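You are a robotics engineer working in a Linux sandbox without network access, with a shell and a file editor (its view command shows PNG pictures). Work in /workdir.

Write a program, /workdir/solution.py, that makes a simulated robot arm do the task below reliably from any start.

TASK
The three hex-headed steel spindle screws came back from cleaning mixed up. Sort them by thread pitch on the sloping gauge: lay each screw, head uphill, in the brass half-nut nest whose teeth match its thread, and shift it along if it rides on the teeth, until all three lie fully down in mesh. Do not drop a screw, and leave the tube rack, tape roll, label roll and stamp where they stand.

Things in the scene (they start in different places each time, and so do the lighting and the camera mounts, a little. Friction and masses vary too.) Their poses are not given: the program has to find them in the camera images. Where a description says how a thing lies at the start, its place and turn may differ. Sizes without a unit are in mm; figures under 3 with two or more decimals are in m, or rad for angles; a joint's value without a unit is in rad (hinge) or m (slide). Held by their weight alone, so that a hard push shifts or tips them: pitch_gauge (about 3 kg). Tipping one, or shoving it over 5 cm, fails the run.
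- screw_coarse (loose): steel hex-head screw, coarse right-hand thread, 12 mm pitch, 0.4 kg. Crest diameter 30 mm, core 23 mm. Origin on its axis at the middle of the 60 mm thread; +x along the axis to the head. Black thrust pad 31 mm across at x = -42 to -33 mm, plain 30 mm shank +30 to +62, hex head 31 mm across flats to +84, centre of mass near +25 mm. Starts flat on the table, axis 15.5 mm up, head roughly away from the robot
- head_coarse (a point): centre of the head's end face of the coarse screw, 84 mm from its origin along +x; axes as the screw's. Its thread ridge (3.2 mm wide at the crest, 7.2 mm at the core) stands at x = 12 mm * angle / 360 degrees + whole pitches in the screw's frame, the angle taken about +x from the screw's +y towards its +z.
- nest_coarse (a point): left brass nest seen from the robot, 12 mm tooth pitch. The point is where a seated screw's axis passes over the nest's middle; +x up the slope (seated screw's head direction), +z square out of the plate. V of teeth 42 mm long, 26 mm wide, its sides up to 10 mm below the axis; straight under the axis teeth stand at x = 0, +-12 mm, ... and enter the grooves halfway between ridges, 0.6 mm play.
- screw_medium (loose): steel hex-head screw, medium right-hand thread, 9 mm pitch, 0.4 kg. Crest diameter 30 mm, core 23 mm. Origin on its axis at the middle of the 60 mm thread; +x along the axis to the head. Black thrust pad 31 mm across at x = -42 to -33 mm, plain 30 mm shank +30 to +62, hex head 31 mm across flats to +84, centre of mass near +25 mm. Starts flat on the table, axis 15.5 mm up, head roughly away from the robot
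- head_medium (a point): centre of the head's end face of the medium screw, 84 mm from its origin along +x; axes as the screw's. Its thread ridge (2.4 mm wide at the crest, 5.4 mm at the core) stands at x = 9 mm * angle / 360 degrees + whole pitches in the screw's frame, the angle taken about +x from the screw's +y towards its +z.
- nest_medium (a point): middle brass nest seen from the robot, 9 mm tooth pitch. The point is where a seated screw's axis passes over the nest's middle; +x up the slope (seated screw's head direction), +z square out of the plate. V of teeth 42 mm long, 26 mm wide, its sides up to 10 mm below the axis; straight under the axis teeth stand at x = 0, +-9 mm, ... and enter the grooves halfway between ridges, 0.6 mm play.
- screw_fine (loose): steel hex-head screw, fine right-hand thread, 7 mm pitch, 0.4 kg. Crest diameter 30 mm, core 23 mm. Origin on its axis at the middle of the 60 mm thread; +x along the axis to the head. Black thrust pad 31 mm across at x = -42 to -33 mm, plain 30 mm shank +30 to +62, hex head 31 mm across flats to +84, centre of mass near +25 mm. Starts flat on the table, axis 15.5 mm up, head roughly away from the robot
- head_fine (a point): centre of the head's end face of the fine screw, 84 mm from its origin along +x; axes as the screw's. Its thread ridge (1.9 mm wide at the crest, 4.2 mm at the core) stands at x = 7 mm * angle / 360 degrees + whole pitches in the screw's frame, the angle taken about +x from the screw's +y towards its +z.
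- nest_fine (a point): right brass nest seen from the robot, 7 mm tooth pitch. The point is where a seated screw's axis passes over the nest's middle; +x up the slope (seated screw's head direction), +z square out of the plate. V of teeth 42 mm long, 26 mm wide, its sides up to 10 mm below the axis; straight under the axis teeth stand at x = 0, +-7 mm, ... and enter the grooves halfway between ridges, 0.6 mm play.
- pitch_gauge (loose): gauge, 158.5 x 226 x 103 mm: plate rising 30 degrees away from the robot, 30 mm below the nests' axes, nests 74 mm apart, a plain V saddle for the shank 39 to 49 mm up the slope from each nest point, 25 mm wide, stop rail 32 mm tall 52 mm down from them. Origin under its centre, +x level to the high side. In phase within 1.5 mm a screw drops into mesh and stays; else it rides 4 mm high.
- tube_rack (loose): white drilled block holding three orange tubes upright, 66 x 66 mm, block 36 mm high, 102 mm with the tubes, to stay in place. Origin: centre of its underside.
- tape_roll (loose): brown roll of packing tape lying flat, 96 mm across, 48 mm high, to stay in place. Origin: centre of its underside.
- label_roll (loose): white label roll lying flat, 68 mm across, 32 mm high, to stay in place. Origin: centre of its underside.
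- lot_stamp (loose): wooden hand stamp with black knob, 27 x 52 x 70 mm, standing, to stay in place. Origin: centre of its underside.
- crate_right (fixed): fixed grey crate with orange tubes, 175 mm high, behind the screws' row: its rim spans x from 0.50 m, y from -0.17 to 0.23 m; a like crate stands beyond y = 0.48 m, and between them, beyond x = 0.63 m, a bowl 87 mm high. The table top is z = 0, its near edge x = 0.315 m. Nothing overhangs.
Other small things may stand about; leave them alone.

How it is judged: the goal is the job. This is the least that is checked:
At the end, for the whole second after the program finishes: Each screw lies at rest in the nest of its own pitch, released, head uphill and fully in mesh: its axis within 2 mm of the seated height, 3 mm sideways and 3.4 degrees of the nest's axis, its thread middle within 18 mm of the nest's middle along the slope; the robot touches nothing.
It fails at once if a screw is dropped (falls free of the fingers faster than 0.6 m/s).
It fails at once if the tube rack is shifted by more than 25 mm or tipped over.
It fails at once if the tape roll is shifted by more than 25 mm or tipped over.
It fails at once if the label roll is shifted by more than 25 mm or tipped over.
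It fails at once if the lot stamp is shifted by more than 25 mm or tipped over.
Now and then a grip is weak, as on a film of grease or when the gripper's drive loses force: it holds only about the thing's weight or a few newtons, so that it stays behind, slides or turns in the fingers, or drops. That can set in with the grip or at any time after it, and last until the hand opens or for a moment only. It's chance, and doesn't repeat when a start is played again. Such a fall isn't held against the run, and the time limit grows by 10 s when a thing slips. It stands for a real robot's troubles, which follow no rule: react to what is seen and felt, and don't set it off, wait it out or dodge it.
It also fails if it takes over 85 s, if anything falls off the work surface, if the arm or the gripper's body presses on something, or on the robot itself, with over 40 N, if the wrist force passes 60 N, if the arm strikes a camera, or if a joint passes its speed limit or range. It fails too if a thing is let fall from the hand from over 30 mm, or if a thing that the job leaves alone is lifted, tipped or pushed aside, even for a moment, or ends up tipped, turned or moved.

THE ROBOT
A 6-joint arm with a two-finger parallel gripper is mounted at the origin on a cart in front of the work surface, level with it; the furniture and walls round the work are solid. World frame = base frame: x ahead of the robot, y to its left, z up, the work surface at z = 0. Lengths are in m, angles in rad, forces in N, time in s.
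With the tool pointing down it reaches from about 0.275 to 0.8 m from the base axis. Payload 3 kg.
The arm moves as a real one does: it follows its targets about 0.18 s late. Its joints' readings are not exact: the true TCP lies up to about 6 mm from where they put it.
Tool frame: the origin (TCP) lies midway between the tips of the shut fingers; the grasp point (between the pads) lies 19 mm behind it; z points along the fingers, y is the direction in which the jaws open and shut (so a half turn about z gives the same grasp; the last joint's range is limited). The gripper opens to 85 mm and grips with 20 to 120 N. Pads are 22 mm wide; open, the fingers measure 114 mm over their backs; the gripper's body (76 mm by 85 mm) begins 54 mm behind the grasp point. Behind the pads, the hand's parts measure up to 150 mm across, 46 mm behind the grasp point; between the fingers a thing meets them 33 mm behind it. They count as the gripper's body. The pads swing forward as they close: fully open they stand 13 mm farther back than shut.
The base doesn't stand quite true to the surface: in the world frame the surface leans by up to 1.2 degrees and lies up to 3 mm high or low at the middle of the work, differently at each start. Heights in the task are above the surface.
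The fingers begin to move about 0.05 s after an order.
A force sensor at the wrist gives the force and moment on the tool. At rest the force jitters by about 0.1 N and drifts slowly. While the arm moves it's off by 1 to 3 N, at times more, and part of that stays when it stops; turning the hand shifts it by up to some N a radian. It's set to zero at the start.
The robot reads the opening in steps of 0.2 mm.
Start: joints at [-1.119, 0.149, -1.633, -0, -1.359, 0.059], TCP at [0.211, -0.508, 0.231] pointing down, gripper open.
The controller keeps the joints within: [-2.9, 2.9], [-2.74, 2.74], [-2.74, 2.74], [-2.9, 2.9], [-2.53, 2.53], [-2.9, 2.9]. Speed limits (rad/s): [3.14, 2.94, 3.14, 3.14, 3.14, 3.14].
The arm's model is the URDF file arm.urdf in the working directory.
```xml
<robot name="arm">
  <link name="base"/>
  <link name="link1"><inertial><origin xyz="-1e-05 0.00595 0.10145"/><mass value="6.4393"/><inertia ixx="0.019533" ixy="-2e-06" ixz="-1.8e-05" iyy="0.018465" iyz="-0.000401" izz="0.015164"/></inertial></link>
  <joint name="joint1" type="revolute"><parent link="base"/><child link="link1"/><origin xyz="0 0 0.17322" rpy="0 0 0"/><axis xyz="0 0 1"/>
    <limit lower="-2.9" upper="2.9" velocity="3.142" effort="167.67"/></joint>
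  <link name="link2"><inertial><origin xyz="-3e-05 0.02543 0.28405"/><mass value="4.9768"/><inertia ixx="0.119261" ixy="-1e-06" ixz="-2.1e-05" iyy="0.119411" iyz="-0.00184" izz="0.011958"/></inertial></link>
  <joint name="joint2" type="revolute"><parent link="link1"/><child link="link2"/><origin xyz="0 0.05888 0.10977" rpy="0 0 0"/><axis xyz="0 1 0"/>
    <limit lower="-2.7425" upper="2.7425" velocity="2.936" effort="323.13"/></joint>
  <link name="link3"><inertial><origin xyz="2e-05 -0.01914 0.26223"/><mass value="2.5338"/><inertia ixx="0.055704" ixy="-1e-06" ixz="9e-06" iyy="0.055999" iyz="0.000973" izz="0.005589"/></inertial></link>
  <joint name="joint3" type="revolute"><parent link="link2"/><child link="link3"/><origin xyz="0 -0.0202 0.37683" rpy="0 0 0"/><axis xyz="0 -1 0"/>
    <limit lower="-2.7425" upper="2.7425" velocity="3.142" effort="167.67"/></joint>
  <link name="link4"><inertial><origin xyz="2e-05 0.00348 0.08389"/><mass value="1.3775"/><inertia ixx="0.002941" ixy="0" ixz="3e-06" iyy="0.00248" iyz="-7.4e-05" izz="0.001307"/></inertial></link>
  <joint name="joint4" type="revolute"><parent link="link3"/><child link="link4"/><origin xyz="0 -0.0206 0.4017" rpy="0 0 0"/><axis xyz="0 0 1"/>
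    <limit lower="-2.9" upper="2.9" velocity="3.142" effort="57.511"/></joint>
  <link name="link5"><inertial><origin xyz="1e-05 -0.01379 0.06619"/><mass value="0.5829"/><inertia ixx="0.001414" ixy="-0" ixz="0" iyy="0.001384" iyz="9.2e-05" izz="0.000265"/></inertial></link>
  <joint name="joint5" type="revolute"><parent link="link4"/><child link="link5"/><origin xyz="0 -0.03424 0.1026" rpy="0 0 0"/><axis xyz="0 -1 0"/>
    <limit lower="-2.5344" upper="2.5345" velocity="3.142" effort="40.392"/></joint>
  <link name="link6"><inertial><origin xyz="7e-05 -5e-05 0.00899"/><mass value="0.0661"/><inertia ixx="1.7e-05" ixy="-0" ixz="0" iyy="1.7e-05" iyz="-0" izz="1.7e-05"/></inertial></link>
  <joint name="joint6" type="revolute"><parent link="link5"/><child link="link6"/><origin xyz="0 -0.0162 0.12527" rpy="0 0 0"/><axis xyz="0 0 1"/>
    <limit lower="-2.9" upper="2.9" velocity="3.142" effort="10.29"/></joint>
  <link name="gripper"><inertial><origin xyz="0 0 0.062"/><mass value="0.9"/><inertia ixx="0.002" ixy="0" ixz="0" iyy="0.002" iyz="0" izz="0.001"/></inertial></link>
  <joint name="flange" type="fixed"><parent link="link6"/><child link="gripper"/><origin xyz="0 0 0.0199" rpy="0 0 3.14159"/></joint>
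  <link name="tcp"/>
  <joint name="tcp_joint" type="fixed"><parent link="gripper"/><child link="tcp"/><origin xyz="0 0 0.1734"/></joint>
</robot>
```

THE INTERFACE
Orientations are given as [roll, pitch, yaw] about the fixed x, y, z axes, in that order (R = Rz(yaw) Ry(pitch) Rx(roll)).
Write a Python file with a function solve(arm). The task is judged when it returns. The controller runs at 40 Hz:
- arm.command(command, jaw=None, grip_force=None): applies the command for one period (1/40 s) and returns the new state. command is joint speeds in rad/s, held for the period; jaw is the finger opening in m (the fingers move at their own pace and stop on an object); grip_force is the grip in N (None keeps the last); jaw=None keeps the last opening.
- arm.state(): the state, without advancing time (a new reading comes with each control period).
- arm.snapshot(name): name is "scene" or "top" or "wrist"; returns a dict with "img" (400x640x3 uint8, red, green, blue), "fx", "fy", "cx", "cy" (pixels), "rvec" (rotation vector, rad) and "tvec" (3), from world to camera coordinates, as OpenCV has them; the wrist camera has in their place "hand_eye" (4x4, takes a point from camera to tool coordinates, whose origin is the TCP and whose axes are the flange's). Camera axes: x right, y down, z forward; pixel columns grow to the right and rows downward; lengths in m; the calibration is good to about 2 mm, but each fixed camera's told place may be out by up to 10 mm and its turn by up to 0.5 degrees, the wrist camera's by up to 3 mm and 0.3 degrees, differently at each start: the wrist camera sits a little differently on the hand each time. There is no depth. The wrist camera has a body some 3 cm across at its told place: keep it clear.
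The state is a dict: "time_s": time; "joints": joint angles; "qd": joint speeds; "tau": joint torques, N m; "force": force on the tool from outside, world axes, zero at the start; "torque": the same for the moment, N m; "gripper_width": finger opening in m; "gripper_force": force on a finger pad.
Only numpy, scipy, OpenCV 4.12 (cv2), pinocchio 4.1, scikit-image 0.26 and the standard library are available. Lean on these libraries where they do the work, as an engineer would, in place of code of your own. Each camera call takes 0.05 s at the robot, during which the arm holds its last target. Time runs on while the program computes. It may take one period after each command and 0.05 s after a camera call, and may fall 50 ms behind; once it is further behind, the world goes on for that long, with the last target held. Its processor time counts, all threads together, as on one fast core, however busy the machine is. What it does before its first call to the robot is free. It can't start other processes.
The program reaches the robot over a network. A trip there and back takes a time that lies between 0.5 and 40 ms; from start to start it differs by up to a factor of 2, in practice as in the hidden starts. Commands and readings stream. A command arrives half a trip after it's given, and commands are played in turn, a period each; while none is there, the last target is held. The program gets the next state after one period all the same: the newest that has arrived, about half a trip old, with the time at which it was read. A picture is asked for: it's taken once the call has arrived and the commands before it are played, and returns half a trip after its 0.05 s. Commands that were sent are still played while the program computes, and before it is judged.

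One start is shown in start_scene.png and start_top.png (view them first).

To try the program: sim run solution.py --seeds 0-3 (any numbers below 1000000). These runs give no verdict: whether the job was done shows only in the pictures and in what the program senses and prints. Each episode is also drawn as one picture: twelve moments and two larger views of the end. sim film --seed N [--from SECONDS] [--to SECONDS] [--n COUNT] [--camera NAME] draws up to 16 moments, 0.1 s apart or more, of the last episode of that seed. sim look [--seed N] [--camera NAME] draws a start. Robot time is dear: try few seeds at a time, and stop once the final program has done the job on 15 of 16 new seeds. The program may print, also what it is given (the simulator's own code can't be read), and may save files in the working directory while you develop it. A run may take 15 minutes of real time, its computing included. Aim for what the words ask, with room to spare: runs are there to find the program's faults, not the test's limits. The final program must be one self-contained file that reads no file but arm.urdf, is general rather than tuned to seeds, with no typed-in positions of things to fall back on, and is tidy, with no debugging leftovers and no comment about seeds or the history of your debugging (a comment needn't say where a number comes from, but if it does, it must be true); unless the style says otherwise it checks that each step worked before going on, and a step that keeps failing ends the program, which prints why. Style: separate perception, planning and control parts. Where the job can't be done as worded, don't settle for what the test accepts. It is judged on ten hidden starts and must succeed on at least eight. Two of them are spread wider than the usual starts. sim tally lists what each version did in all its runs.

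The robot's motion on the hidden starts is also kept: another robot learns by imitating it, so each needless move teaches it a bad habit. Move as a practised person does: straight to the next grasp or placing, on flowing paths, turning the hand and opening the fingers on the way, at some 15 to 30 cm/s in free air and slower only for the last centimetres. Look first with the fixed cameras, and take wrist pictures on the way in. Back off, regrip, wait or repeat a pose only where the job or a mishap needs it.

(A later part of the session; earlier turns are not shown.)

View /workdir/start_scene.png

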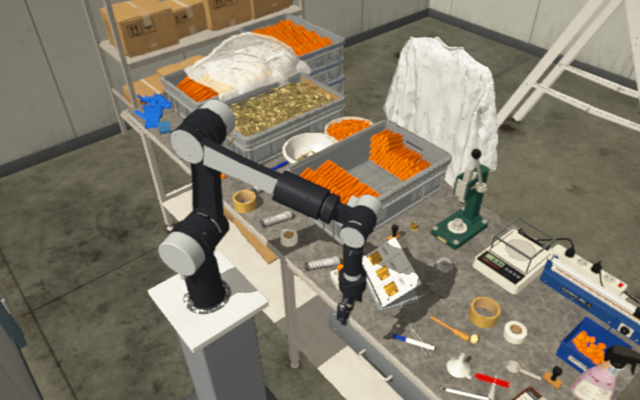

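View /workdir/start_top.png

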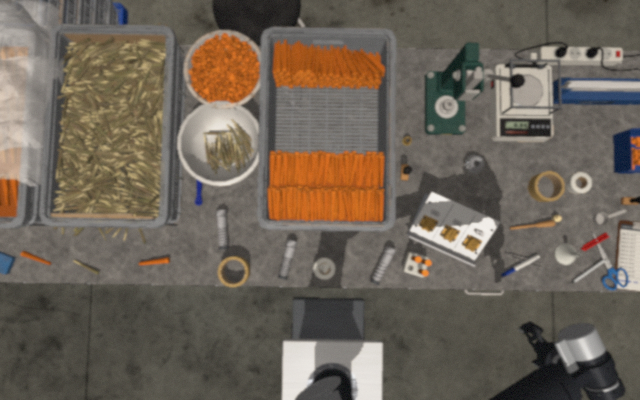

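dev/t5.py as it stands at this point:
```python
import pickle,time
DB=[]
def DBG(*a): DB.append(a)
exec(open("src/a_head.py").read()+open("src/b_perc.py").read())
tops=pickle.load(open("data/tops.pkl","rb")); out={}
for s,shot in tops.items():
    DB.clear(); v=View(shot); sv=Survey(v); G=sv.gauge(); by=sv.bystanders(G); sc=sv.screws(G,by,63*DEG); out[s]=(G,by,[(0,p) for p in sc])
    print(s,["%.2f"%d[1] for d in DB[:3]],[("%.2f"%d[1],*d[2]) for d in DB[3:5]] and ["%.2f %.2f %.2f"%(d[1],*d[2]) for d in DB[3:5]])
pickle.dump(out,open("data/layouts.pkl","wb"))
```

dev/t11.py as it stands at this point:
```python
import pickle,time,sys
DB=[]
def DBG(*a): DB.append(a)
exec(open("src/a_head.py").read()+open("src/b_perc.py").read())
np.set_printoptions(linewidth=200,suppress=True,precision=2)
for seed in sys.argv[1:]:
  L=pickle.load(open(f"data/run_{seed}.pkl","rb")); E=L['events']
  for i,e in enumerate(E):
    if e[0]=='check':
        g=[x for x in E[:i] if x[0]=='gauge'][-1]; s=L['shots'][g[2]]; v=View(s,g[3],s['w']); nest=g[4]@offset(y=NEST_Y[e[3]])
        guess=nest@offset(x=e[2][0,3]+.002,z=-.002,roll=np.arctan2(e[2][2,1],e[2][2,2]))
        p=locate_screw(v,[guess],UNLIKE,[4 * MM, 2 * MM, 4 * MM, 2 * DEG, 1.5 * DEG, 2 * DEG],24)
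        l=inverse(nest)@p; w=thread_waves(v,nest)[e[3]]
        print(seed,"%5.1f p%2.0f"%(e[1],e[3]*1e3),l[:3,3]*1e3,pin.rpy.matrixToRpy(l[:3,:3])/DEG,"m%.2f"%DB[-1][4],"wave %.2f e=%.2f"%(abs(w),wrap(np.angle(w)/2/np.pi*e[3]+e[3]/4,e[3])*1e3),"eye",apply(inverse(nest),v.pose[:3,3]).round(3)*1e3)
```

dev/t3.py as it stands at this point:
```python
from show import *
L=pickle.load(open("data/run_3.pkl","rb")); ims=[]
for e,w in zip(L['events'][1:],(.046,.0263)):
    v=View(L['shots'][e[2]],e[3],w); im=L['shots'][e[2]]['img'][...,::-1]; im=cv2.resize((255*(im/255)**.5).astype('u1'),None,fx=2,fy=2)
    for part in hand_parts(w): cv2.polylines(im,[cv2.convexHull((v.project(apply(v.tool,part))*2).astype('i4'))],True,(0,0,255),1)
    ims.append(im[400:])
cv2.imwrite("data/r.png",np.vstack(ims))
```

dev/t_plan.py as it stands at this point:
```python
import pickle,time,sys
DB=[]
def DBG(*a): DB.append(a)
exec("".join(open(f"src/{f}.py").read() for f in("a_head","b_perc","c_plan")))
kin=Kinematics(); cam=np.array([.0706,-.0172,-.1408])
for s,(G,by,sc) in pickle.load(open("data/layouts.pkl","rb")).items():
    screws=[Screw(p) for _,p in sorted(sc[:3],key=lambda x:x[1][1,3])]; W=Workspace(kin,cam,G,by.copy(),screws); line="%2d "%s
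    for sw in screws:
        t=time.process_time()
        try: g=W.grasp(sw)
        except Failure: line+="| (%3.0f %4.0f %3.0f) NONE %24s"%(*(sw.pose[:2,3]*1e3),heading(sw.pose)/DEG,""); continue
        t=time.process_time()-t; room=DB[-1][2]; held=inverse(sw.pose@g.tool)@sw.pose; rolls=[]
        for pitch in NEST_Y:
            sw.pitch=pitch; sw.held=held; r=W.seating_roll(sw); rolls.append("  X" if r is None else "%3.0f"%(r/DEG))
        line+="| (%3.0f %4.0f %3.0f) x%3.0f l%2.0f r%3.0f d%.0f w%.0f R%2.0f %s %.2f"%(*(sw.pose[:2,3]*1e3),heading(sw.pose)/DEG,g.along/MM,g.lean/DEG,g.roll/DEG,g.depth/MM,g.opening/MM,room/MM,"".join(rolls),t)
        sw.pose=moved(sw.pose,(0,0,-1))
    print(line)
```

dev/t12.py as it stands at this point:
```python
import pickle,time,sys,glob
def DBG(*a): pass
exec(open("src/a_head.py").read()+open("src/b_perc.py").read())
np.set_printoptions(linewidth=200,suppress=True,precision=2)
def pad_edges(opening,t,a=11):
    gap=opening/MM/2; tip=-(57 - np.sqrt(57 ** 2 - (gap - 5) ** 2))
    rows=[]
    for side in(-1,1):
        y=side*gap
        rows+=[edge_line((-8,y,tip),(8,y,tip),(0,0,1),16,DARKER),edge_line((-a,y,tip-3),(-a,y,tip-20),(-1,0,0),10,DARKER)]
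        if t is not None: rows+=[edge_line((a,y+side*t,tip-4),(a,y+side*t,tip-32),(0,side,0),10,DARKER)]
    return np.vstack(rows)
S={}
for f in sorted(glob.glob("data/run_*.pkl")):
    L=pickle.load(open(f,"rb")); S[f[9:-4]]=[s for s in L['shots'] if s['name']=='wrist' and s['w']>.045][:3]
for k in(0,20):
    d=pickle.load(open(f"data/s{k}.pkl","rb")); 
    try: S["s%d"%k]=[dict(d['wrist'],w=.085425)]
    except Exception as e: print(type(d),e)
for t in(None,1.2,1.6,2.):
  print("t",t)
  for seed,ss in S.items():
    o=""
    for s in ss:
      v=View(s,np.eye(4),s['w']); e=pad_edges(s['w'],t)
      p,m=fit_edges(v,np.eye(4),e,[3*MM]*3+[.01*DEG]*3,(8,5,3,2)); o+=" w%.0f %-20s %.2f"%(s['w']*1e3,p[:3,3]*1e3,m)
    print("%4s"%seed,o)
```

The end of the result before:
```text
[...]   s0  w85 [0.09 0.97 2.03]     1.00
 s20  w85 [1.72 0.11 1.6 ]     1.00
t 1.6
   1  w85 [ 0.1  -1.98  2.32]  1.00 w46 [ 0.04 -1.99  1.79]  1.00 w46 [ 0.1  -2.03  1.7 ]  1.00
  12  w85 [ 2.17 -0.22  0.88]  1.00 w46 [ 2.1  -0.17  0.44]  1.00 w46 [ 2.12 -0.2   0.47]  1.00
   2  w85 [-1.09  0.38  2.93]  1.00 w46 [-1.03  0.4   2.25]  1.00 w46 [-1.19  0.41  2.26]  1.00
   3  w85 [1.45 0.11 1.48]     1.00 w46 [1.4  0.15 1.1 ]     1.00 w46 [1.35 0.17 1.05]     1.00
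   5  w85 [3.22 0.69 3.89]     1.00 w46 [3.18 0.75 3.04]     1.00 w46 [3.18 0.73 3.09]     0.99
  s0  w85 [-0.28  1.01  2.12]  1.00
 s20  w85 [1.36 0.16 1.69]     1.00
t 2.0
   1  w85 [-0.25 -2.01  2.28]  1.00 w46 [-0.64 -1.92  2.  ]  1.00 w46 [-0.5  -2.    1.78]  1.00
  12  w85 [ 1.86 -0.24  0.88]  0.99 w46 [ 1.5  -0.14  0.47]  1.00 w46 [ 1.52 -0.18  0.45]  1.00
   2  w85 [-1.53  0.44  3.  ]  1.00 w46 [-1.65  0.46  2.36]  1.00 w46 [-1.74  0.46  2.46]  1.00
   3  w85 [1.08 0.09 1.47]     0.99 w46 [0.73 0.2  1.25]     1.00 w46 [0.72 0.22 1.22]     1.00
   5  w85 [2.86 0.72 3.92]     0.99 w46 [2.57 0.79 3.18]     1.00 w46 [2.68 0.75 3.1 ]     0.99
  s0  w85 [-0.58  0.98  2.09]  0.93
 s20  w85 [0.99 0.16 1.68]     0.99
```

```bash
cd /workdir; cat > dev/t13.py <<'E'
import pickle,time,sys,glob
def DBG(*a): pass
exec(open("src/a_head.py").read()+open("src/b_perc.py").read())
np.set_printoptions(linewidth=200,suppress=True,precision=1)
RIM=np.vstack([edge_line((500,-130,175),(500,190,175),(-1,0,0),40,BLUER),edge_line((540,230,175),(760,230,175),(0,1,0),30,UNLIKE),edge_line((540,-170,175),(900,-170,175),(0,-1,0),30,BLUER)])
cal={1:(.25,-2,1.1),12:(2.3,-.25,-.3),2:(-.9,.35,1.7),3:(1.6,.1,.3),5:(3.4,.65,2.6)}
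ims=[]
for seed in cal:
  L=pickle.load(open(f"data/run_{seed}.pkl","rb")); v=View(L['shots'][1]); c=offset(.65,.03,0); e=RIM.copy(); e[:,:3]-=c[:3,3]
  p,m=fit_edges(v,c,e,[10*MM,10*MM,.1*MM,.01*DEG,.01*DEG,.5*DEG],(6,4,3,2)); print(seed,"cam",v.pose[:3,3]*1e3,"rim",(p-c)[:3,3]*1e3,"%.2f"%(heading(p)/DEG),m)
  z=4; im=cv2.resize(L['shots'][1]['img'][...,::-1],None,fx=z,fy=z,interpolation=cv2.INTER_CUBIC)
  pts=[v.project(apply(p,e[:,:3]))]
  sv=Survey(v); G=sv.gauge(); by=sv.bystanders(G); tops=sv.screws(G,by,63*DEG)[:3]
  for t in tops:
    ed=screw_edges(apply(inverse(t),v.pose[:3,3]),BLUER,True); f,m=fit_edges(v,t,ed,[4*MM,4*MM,.1*MM,.01*DEG,.01*DEG,4*DEG],(3,2,2)); pts.append(v.project(apply(f,ed[:,:3])))
    ws=[x for x in L['events'] if x[0]=='screw' and x[4][2,3]<.03 and np.linalg.norm(x[4][:3,3]-t[:3,3])<.03]
    if ws:
        x=ws[1]; w=moved(x[4],-x[3][:3,:3]@np.array(cal[seed])*MM); true=c@inverse(p)@f
        print("   top",middle(t)*1e3,"fit",(middle(f)-middle(t))*1e3,"%.2f"%m,"wrist-top",(middle(w)-middle(f))*1e3,"wrist-true",(middle(w)-middle(true))*1e3)
  for q in (np.vstack(pts)+.5)*z-.5: cv2.circle(im,tuple(np.round(q*16).astype(int)),14,(0,0,255),-1,cv2.LINE_AA,4)
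  ims.append(im[170*z:330*z,180*z:420*z])
ims.append(ims[0]*0);cv2.imwrite("data/r.png",np.vstack([np.hstack(ims[i:i+2]) for i in(0,2,4)]))
E
python dev/t13.py
```

View /workdir/data/r.png

```text
1 cam [ 523.1   54.4 1383.2] rim [-1.  13.7  0. ] 0.13 0.86
   top [ 407.7 -171.9   15.5] fit [ 1.3  4.6 -0. ] 1.00 wrist-top [  1.4 -10.7  -1. ] wrist-true [ 0.9  2.5 -1. ]
   top [409.1 217.5  15.5] fit [-0.1 -0.   0. ] 1.00 wrist-top [  1.2 -14.8  -0.6] wrist-true [-0.1 -1.6 -0.6]
   top [556.  276.   15.5] fit [ 0.7 -0.3  0. ] 0.72 wrist-top [  3.8 -16.   -4.8] wrist-true [ 2.3 -2.5 -4.8]
12 cam [ 462.8   56.3 1411.9] rim [-0.  8.  0.] -0.30 0.78
   top [402.8 -87.   15.5] fit [-1.7  3.   0. ] 0.97 wrist-top [-4.6 -7.4 -5.1] wrist-true [-5.3  1.8 -5.1]
   top [511.3 274.4  15.5] fit [-1.3 -2.3  0. ] 0.79 wrist-top [ -5.7 -10.7  -6.1] wrist-true [-4.5 -1.9 -6.1]
2 cam [ 485.    23.8 1414.5] rim [ 9.  -0.4 -0. ] 0.03 0.97
   top [ 452.3 -178.6   15.5] fit [-4.  -0.6  0. ] 0.97 wrist-top [-10.3  -2.8 -10.3] wrist-true [ -1.2  -3.3 -10.3]
3 cam [ 476.8   35.2 1405.4] rim [-0.8 -8.3  0. ] 0.08 0.83
   top [408.7 465.1  15.5] fit [ 0.9 -5.5 -0. ] 0.96 wrist-top [-3.4  5.9 -7.4] wrist-true [-4.8 -2.8 -7.4]
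   top [ 420.5 -170.8   15.5] fit [0.9 0.8 0. ] 0.94 wrist-top [ -4.8   8.7 -12.3] wrist-true [ -5.3   0.1 -12.3]
   top [425.5 203.6  15.5] fit [-1.2 -0.   0. ] 0.94 wrist-top [ -4.    7.  -10.4] wrist-true [ -5.   -1.6 -10.4]
5 cam [ 479.4   25.8 1407.3] rim [ 2.1 -0.2  0. ] -0.34 0.82
   top [421.1 135.1  15.5] fit [ 0.6 -1.4 -0. ] 0.96 wrist-top [-6.1 -2.8 -4.9] wrist-true [-3.4 -1.7 -4.9]
   top [528.  280.   15.5] fit [-2.5 -0.2  0. ] 0.94 wrist-top [-4.3 -3.   0.4] wrist-true [-0.6 -2.5  0.4]
   top [ 421.1 -107.4   15.5] fit [ 0.3  3.3 -0. ] 1.00 wrist-top [-4.  -1.2 -9.6] wrist-true [-2.7 -0.1 -9.6]
```

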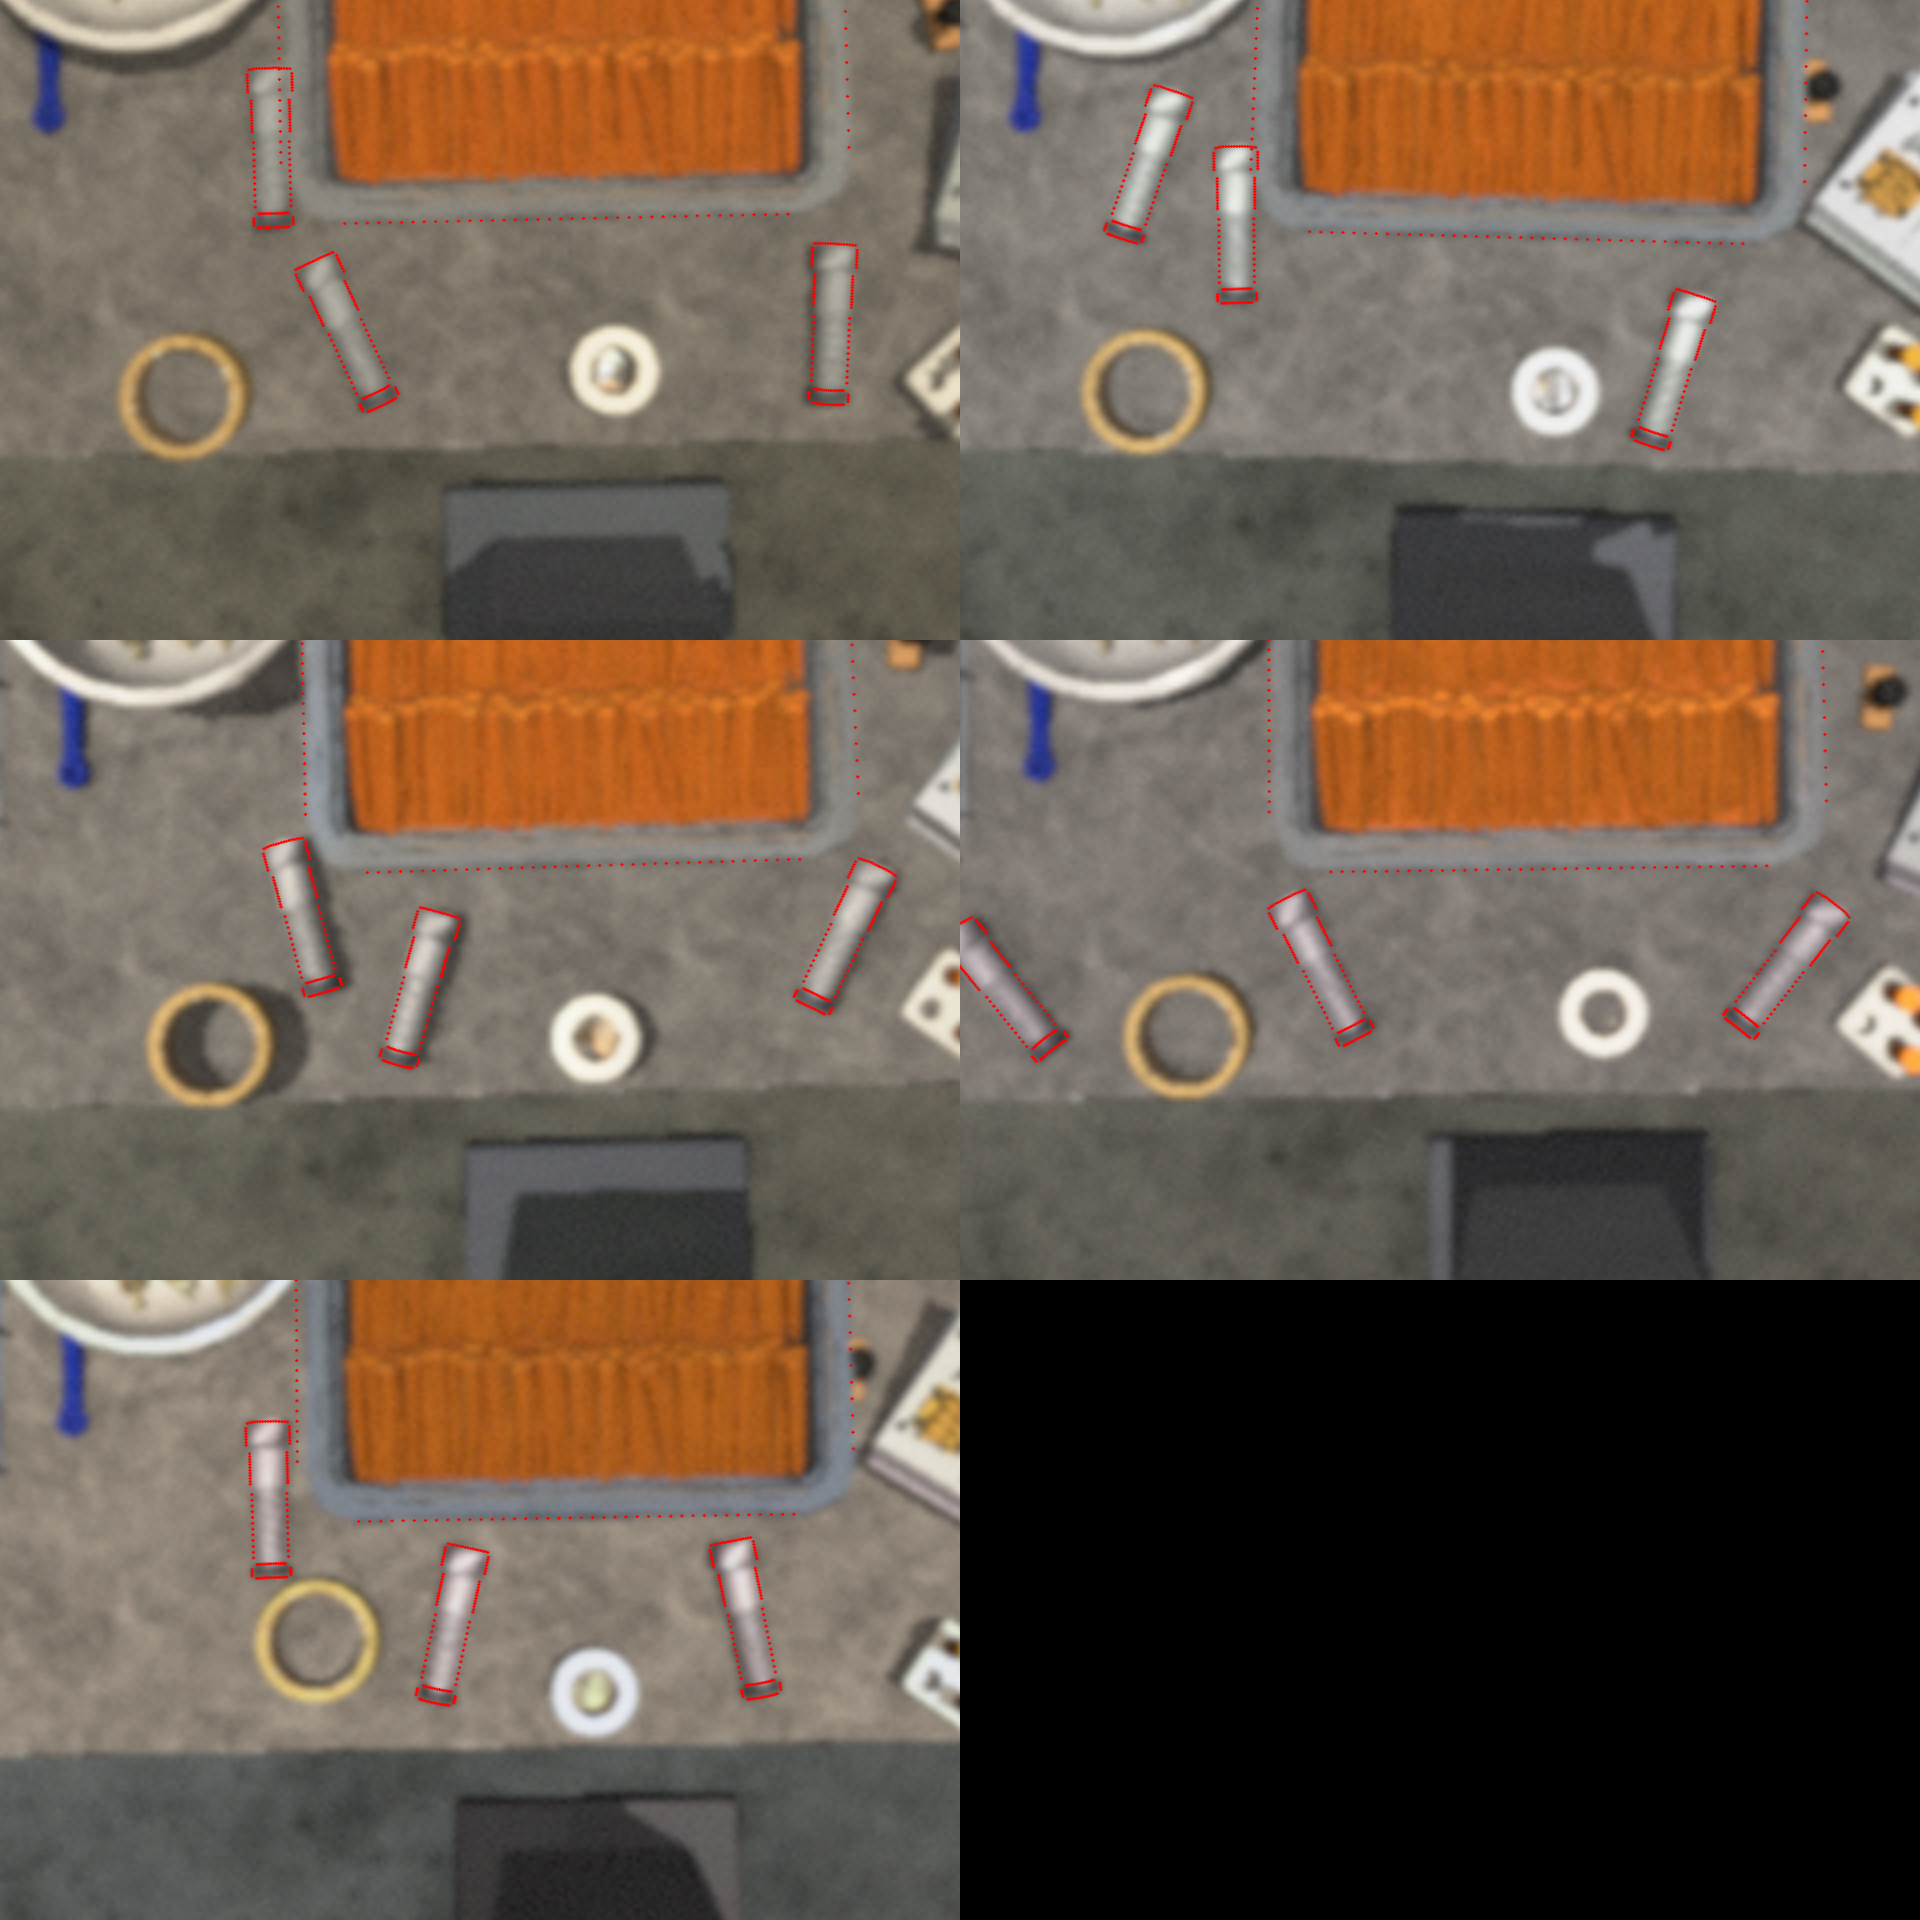

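```bash
cd /workdir; cat > dev/t14.py <<'E'
import pickle,time,sys,glob
DB=[]
def DBG(*a): DB.append(a)
exec("".join(open(f"src/{f}.py").read() for f in("a_head","b_perc","c_plan","d_ctrl")))
np.set_printoptions(linewidth=200,suppress=True,precision=1,floatmode='fixed')
ims=[]
for seed in sys.argv[1:]:
  L=pickle.load(open(f"data/run_{seed}.pkl","rb"))
  for e in L['events']:
    if e[0]=='extra':
        s=L['shots'][e[2]]; v=View(s,e[3],s['w']); o="%s %.1f"%(seed,e[1])
        for kind in(UNLIKE,BLUER):
            p=locate_screw(v,[e[4]],kind,IN_THE_HAND,12,least=0); d=inverse(e[4])@p; o+=" | %s %s m=%.2f"%(d[:3,3]*1e3,pin.rpy.matrixToRpy(d[:3,:3])/DEG,max(x[4] for x in DB)); DB.clear()
            if kind==UNLIKE: pu=p
        print(o); z=2; im=cv2.resize(s['img'][...,::-1],None,fx=z,fy=z,interpolation=cv2.INTER_CUBIC)
        ed=unhidden(v,pu,screw_edges(apply(inverse(pu),v.pose[:3,3]),UNLIKE))
        for q in (v.project(apply(pu,ed[:,:3]))+.5)*z-.5: cv2.circle(im,tuple(np.round(q*16).astype(int)),14,(0,0,255),-1,cv2.LINE_AA,4)
        ims.append(im[110*z:330*z,270*z:430*z])
while len(ims)%6: ims.append(ims[0]*0)
cv2.imwrite("data/r.png",np.vstack([np.hstack(ims[i:i+6]) for i in range(0,len(ims),6)]))
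E
python dev/t14.py 1 2 5 12
```

View /workdir/data/r.png

```text
1 4.2 | [-0.3  2.3 -0.1] [-0.1 -0.0 -0.1] m=0.56 | [ 0.1  1.7 -0.1] [0.0 0.0 0.2] m=1.00
1 18.5 | [ 0.2  2.7 -0.1] [0.0 0.1 0.1] m=0.51 | [0.0 2.8 0.0] [ 0.0 -0.0  0.2] m=1.00
1 19.5 | [-0.1  3.0 -0.0] [-0.0  0.1 -0.0] m=0.73 | [ 0.2  2.7 -0.0] [0.0 0.0 0.2] m=1.00
1 20.5 | [-0.5  3.1  0.1] [0.0 0.0 0.0] m=0.69 | [0.2 2.7 0.0] [-0.0 -0.0  0.1] m=0.85
1 38.3 | [ 0.3  2.3 -0.2] [0.0 0.0 0.0] m=0.48 | [ 0.2  2.4 -0.1] [ 0.0 -0.0  0.2] m=1.00
1 39.3 | [ 0.4  2.7 -0.1] [-0.0  0.0  0.0] m=0.75 | [ 0.3  2.4 -0.1] [0.0 0.0 0.1] m=1.00
1 40.3 | [-0.2  2.6 -0.0] [-0.0  0.1 -0.0] m=0.58 | [ 0.3  2.4 -0.1] [ 0.0 -0.0  0.1] m=0.88
2 4.5 | [-2.1 -0.1 -0.5] [0.0 0.0 0.0] m=0.53 | [-1.3 -0.5 -0.1] [-0.1 -0.0  0.1] m=1.00
5 10.8 | [-0.9 -0.6 -0.1] [ 0.0  0.1 -0.0] m=0.55 | [ 0.3 -1.0  0.1] [-0.0 -0.1 -0.0] m=0.90
5 11.7 | [ 0.3 -0.6  0.1] [-0.0 -0.1  0.0] m=0.75 | [ 0.0 -0.9  0.1] [-0.1 -0.1 -0.1] m=0.97
5 12.7 | [-0.4 -0.7 -0.1] [-0.0  0.1 -0.0] m=0.56 | [ 6.5 -1.3 -0.7] [-0.0 -0.0  0.1] m=0.66
5 20.8 | [-0.9 -1.1  0.1] [-0.0 -0.0 -0.1] m=0.59 | [-0.5 -0.7 -0.0] [-0.0 -0.0 -0.1] m=0.97
5 21.8 | [-0.5 -0.8 -0.1] [-0.0 -0.0 -0.0] m=0.68 | [-0.3 -0.8 -0.1] [-0.0 -0.0 -0.1] m=0.95
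12 4.4 | [-1.2 -0.4  0.0] [0.0 0.0 0.0] m=0.55 | [-0.8  0.1  0.2] [-0.0 -0.0 -0.0] m=0.82
```

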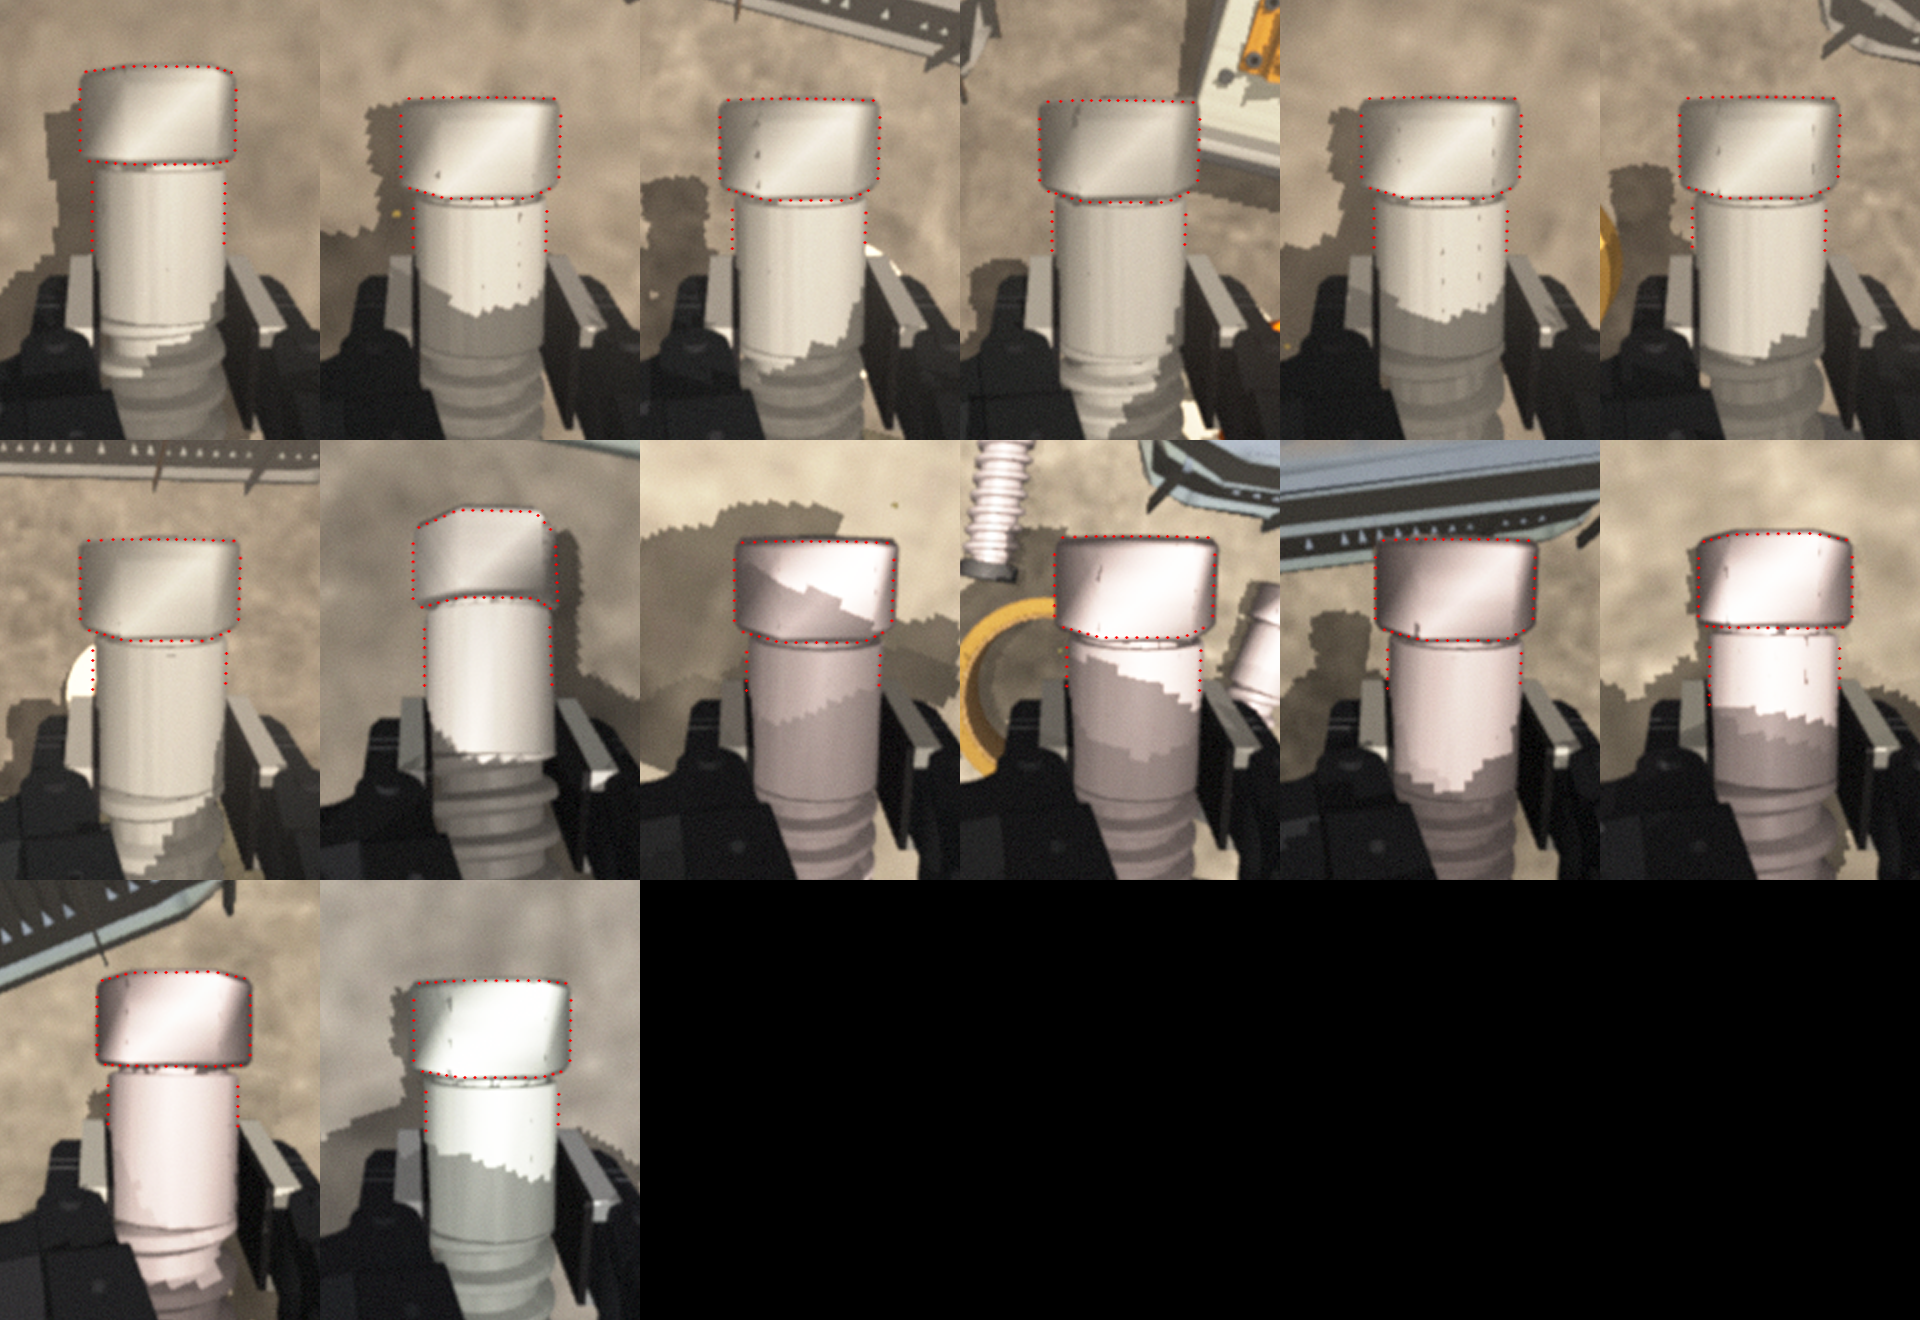

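```bash
cd /workdir; cat > dev/t15.py <<'E'
import pickle,time,sys,glob
def DBG(*a): pass
exec(open("src/a_head.py").read()+open("src/b_perc.py").read())
np.set_printoptions(linewidth=200,suppress=True,precision=1)
tops=pickle.load(open("data/tops.pkl","rb"))
def rim(x,l,r): return [edge_line((x,-130,175),(x,190,175),(-1,0,0),40,BLUER),edge_line((540,l,175),(900,l,175),(0,1,0),30,BLUER),edge_line((540,r,175),(900,r,175),(0,-1,0),30,BLUER)]
R=[];A=[]
for seed,shot in tops.items():
  v=View(shot); o=[]
  for e in rim(500,230,-170):
    p,m=fit_edges(v,np.eye(4),e,[10*MM,10*MM,.1*MM,.01*DEG,.01*DEG,.01*DEG],(6,4,3,2)); o+=[p[0 if len(e)==40 else 1,3]*1e3,m*100]
  p,m=fit_edges(v,np.eye(4),np.vstack(rim(500,227,-168)),[10*MM,10*MM,.1*MM,.01*DEG,.01*DEG,.01*DEG],(6,4,3,2))
  R.append(o+[o[2]-o[4],p[0,3]*1e3,p[1,3]*1e3,m*100])
R=np.array(R); print(R); print(np.median(R,0),R.mean(0),R.std(0))
E
python dev/t15.py; cat > dev/t16.py <<'E'
import pickle,time,sys,glob
DB=[]
def DBG(*a): DB.append(a)
src="".join(open(f"src/{f}.py").read() for f in("a_head","b_perc","c_plan","d_ctrl"))
exec(src)
np.set_printoptions(linewidth=200,suppress=True,precision=2,floatmode='fixed')
rows={}
for f in sorted(glob.glob("data/run_*.pkl")):
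  L=pickle.load(open(f,"rb"))
  for e in L['events']:
    if e[0]=='screw' and e[4][2,3]<.03 and e[6]>.8:
        s=L['shots'][e[2]]; v=View(s,e[3],s['w']); p=e[4]@offset(z=1.3*MM)
        ed=unhidden(v,p,screw_edges(apply(inverse(p),v.pose[:3,3]),BLUER))
        px,n=project_edges(v,p,ed); off=np.arange(-4,4.1,.25); ac=px[:,None]+off[:,None]*n[:,None]
        b=np.mean([v.sample(v.blueness,ac+k*n[:,None,::-1]*(1,-1)) for k in(-2.5,0,2.5)],0); d=b[:,:-4]-b[:,4:]
        dep=apply(v.from_world@p,ed[:,:3])[:,2]/v.focal[0]*1e3; g=off[2:-2][d.argmax(1)]*dep; x=ed[:,0]/MM
        for name,m in(("padend",x<-41.5),("padside",(x>-41.5)&(x<-30)),("shank",(x>30)&(x<61)),("head",(x>64)&(x<82)),("end",x>83)):
            if m.sum()>3: rows.setdefault(name,[]).append(np.mean(np.clip(g[m],-1.5,1.5)))
for k,r in rows.items(): print(k,"%.2f %.2f"%(np.mean(r),np.std(r)),len(r))
E
python dev/t16.py
```

```text
[[  7.5 100.   -4.2 100.   -2.4  93.3  -1.8   7.5  -3.6  95. ]
 [ -1.  100.    7.4  80.   13.7 100.   -6.4  -1.   11.2  94. ]
 [ -1.2 100.  -10.9 100.   -8.6 100.   -2.3  -1.2  -9.7  97. ]
 [ -0.8 100.  -11.7 100.   -8.5 100.   -3.2  -0.7  -9.8  99. ]
 [  0.8 100.  -11.9 100.   -8.3  96.7  -3.6   0.7  -9.7  99. ]
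 [  0.6 100.  -11.2  93.3  -8.7 100.   -2.4   0.6  -9.5  98. ]
 [  1.2 100.  -12.4  96.7  -9.  100.   -3.4   1.1 -10.4  99. ]
 [  4.1 100.   -9.9 100.   -6.8 100.   -3.2   4.1  -8.1 100. ]
 [  4.2 100.  -11.   96.7  -9.   96.7  -1.9   4.2  -9.4  97. ]
 [  2.1 100.  -11.   96.7  -8.9 100.   -2.    2.   -9.7  97. ]
 [ -0.1 100.  -11.7  90.   -9.2  90.   -2.4  -0.2 -10.2  94. ]
 [ -2.1 100.  -11.  100.   -8.5 100.   -2.5  -2.2  -9.7 100. ]
 [ -0.  100.    5.3  86.7   7.6 100.   -2.3   0.    6.5  96. ]
 [  0.4 100.  -11.2 100.   -7.9  96.7  -3.3   0.4  -9.3  98. ]
 [ -1.7 100.  -10.9 100.   -8.2  90.   -2.8  -1.7  -9.5  95. ]
 [  1.  100.  -13.1  93.3 -10.8 100.   -2.4   1.  -11.8  99. ]
 [ -0.2 100.  -11.  100.   -8.3 100.   -2.7  -0.2  -9.5 100. ]
 [  0.6 100.  -11.5 100.   -9.  100.   -2.4   0.6 -10.1  99. ]
 [ -0.8 100.  -10.8 100.   -7.7  83.3  -3.   -0.9  -9.4  94. ]
 [  0.  100.  -11.4  93.3  -9.5 100.   -1.9  -0.1 -10.5  97. ]
 [ -2.4 100.   -8.9 100.   -8.7  86.7  -0.2  -2.4  -8.7  86. ]
 [ -1.2 100.  -11.4  80.   -9.3  96.7  -2.1  -1.2 -10.4  90. ]
 [  0.2 100.  -10.5 100.   -9.   96.7  -1.5   0.2  -9.6  95. ]
 [  2.6 100.  -11.8 100.   -7.8 100.   -4.    2.6  -9.5 100. ]
 [  1.4 100.  -11.  100.   -7.6 100.   -3.3   1.4  -9.2 100. ]
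 [  3.8 100.  -11.5 100.   -9.2 100.   -2.3   3.8 -10.2  98. ]
 [ -0.2  97.5 -12.4  90.  -10.3 100.   -2.   -0.1 -11.4  97. ]
 [ -0.5 100.  -11.4  96.7 -10.3  96.7  -1.2  -0.5 -10.8  96. ]
 [  6.  100.  -15.4  96.7  -7.2 100.   -8.2   5.9 -10.5  95. ]
 [  3.6 100.  -10.8  93.3  -8.9  86.7  -1.9   3.6  -9.5  95. ]
 [  1.  100.   -9.9  96.7  -7.5 100.   -2.4   1.   -8.6  98. ]
 [  8.3 100.  -13.5  80.   -8.7 100.   -4.9   8.2 -10.7  93. ]
 [  2.3 100.  -12.7 100.  -10.6  93.3  -2.2   2.3 -11.4  97. ]
 [  1.5 100.  -12.1 100.   -7.6  93.3  -4.6   1.5  -9.4  97. ]
 [  0.2 100.  -10.5  93.3  -8.5 100.   -2.1   0.2  -9.   97. ]
 [  1.9 100.  -12.  100.   -9.5 100.   -2.5   1.9 -10.6  99. ]
 [  2.  100.  -11.5 100.   -9.6 100.   -2.    2.  -10.1 100. ]
 [  2.3 100.  -10.6 100.   -6.4 100.   -4.3   2.2  -8.1 100. ]
 [  1.9 100.  -16.4 100.   -8.7  90.   -7.6   1.8 -12.1  98. ]
 [ -0.1 100.  -10.1 100.   -8.2  90.   -2.   -0.1  -9.3  96. ]]
[  0.7 100.  -11.2 100.   -8.6 100.   -2.4   0.7  -9.6  97. ] [  1.2  99.9 -10.5  96.3  -7.5  96.9  -2.9   1.2  -8.8  96.8] [2.4 0.4 4.2 5.8 4.4 4.6 1.6 2.4 4.3 2.9]
padend -0.31 0.16 30
padside -0.49 0.35 30
shank -0.28 0.13 30
head -0.20 0.17 30
end -0.25 0.16 30
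```

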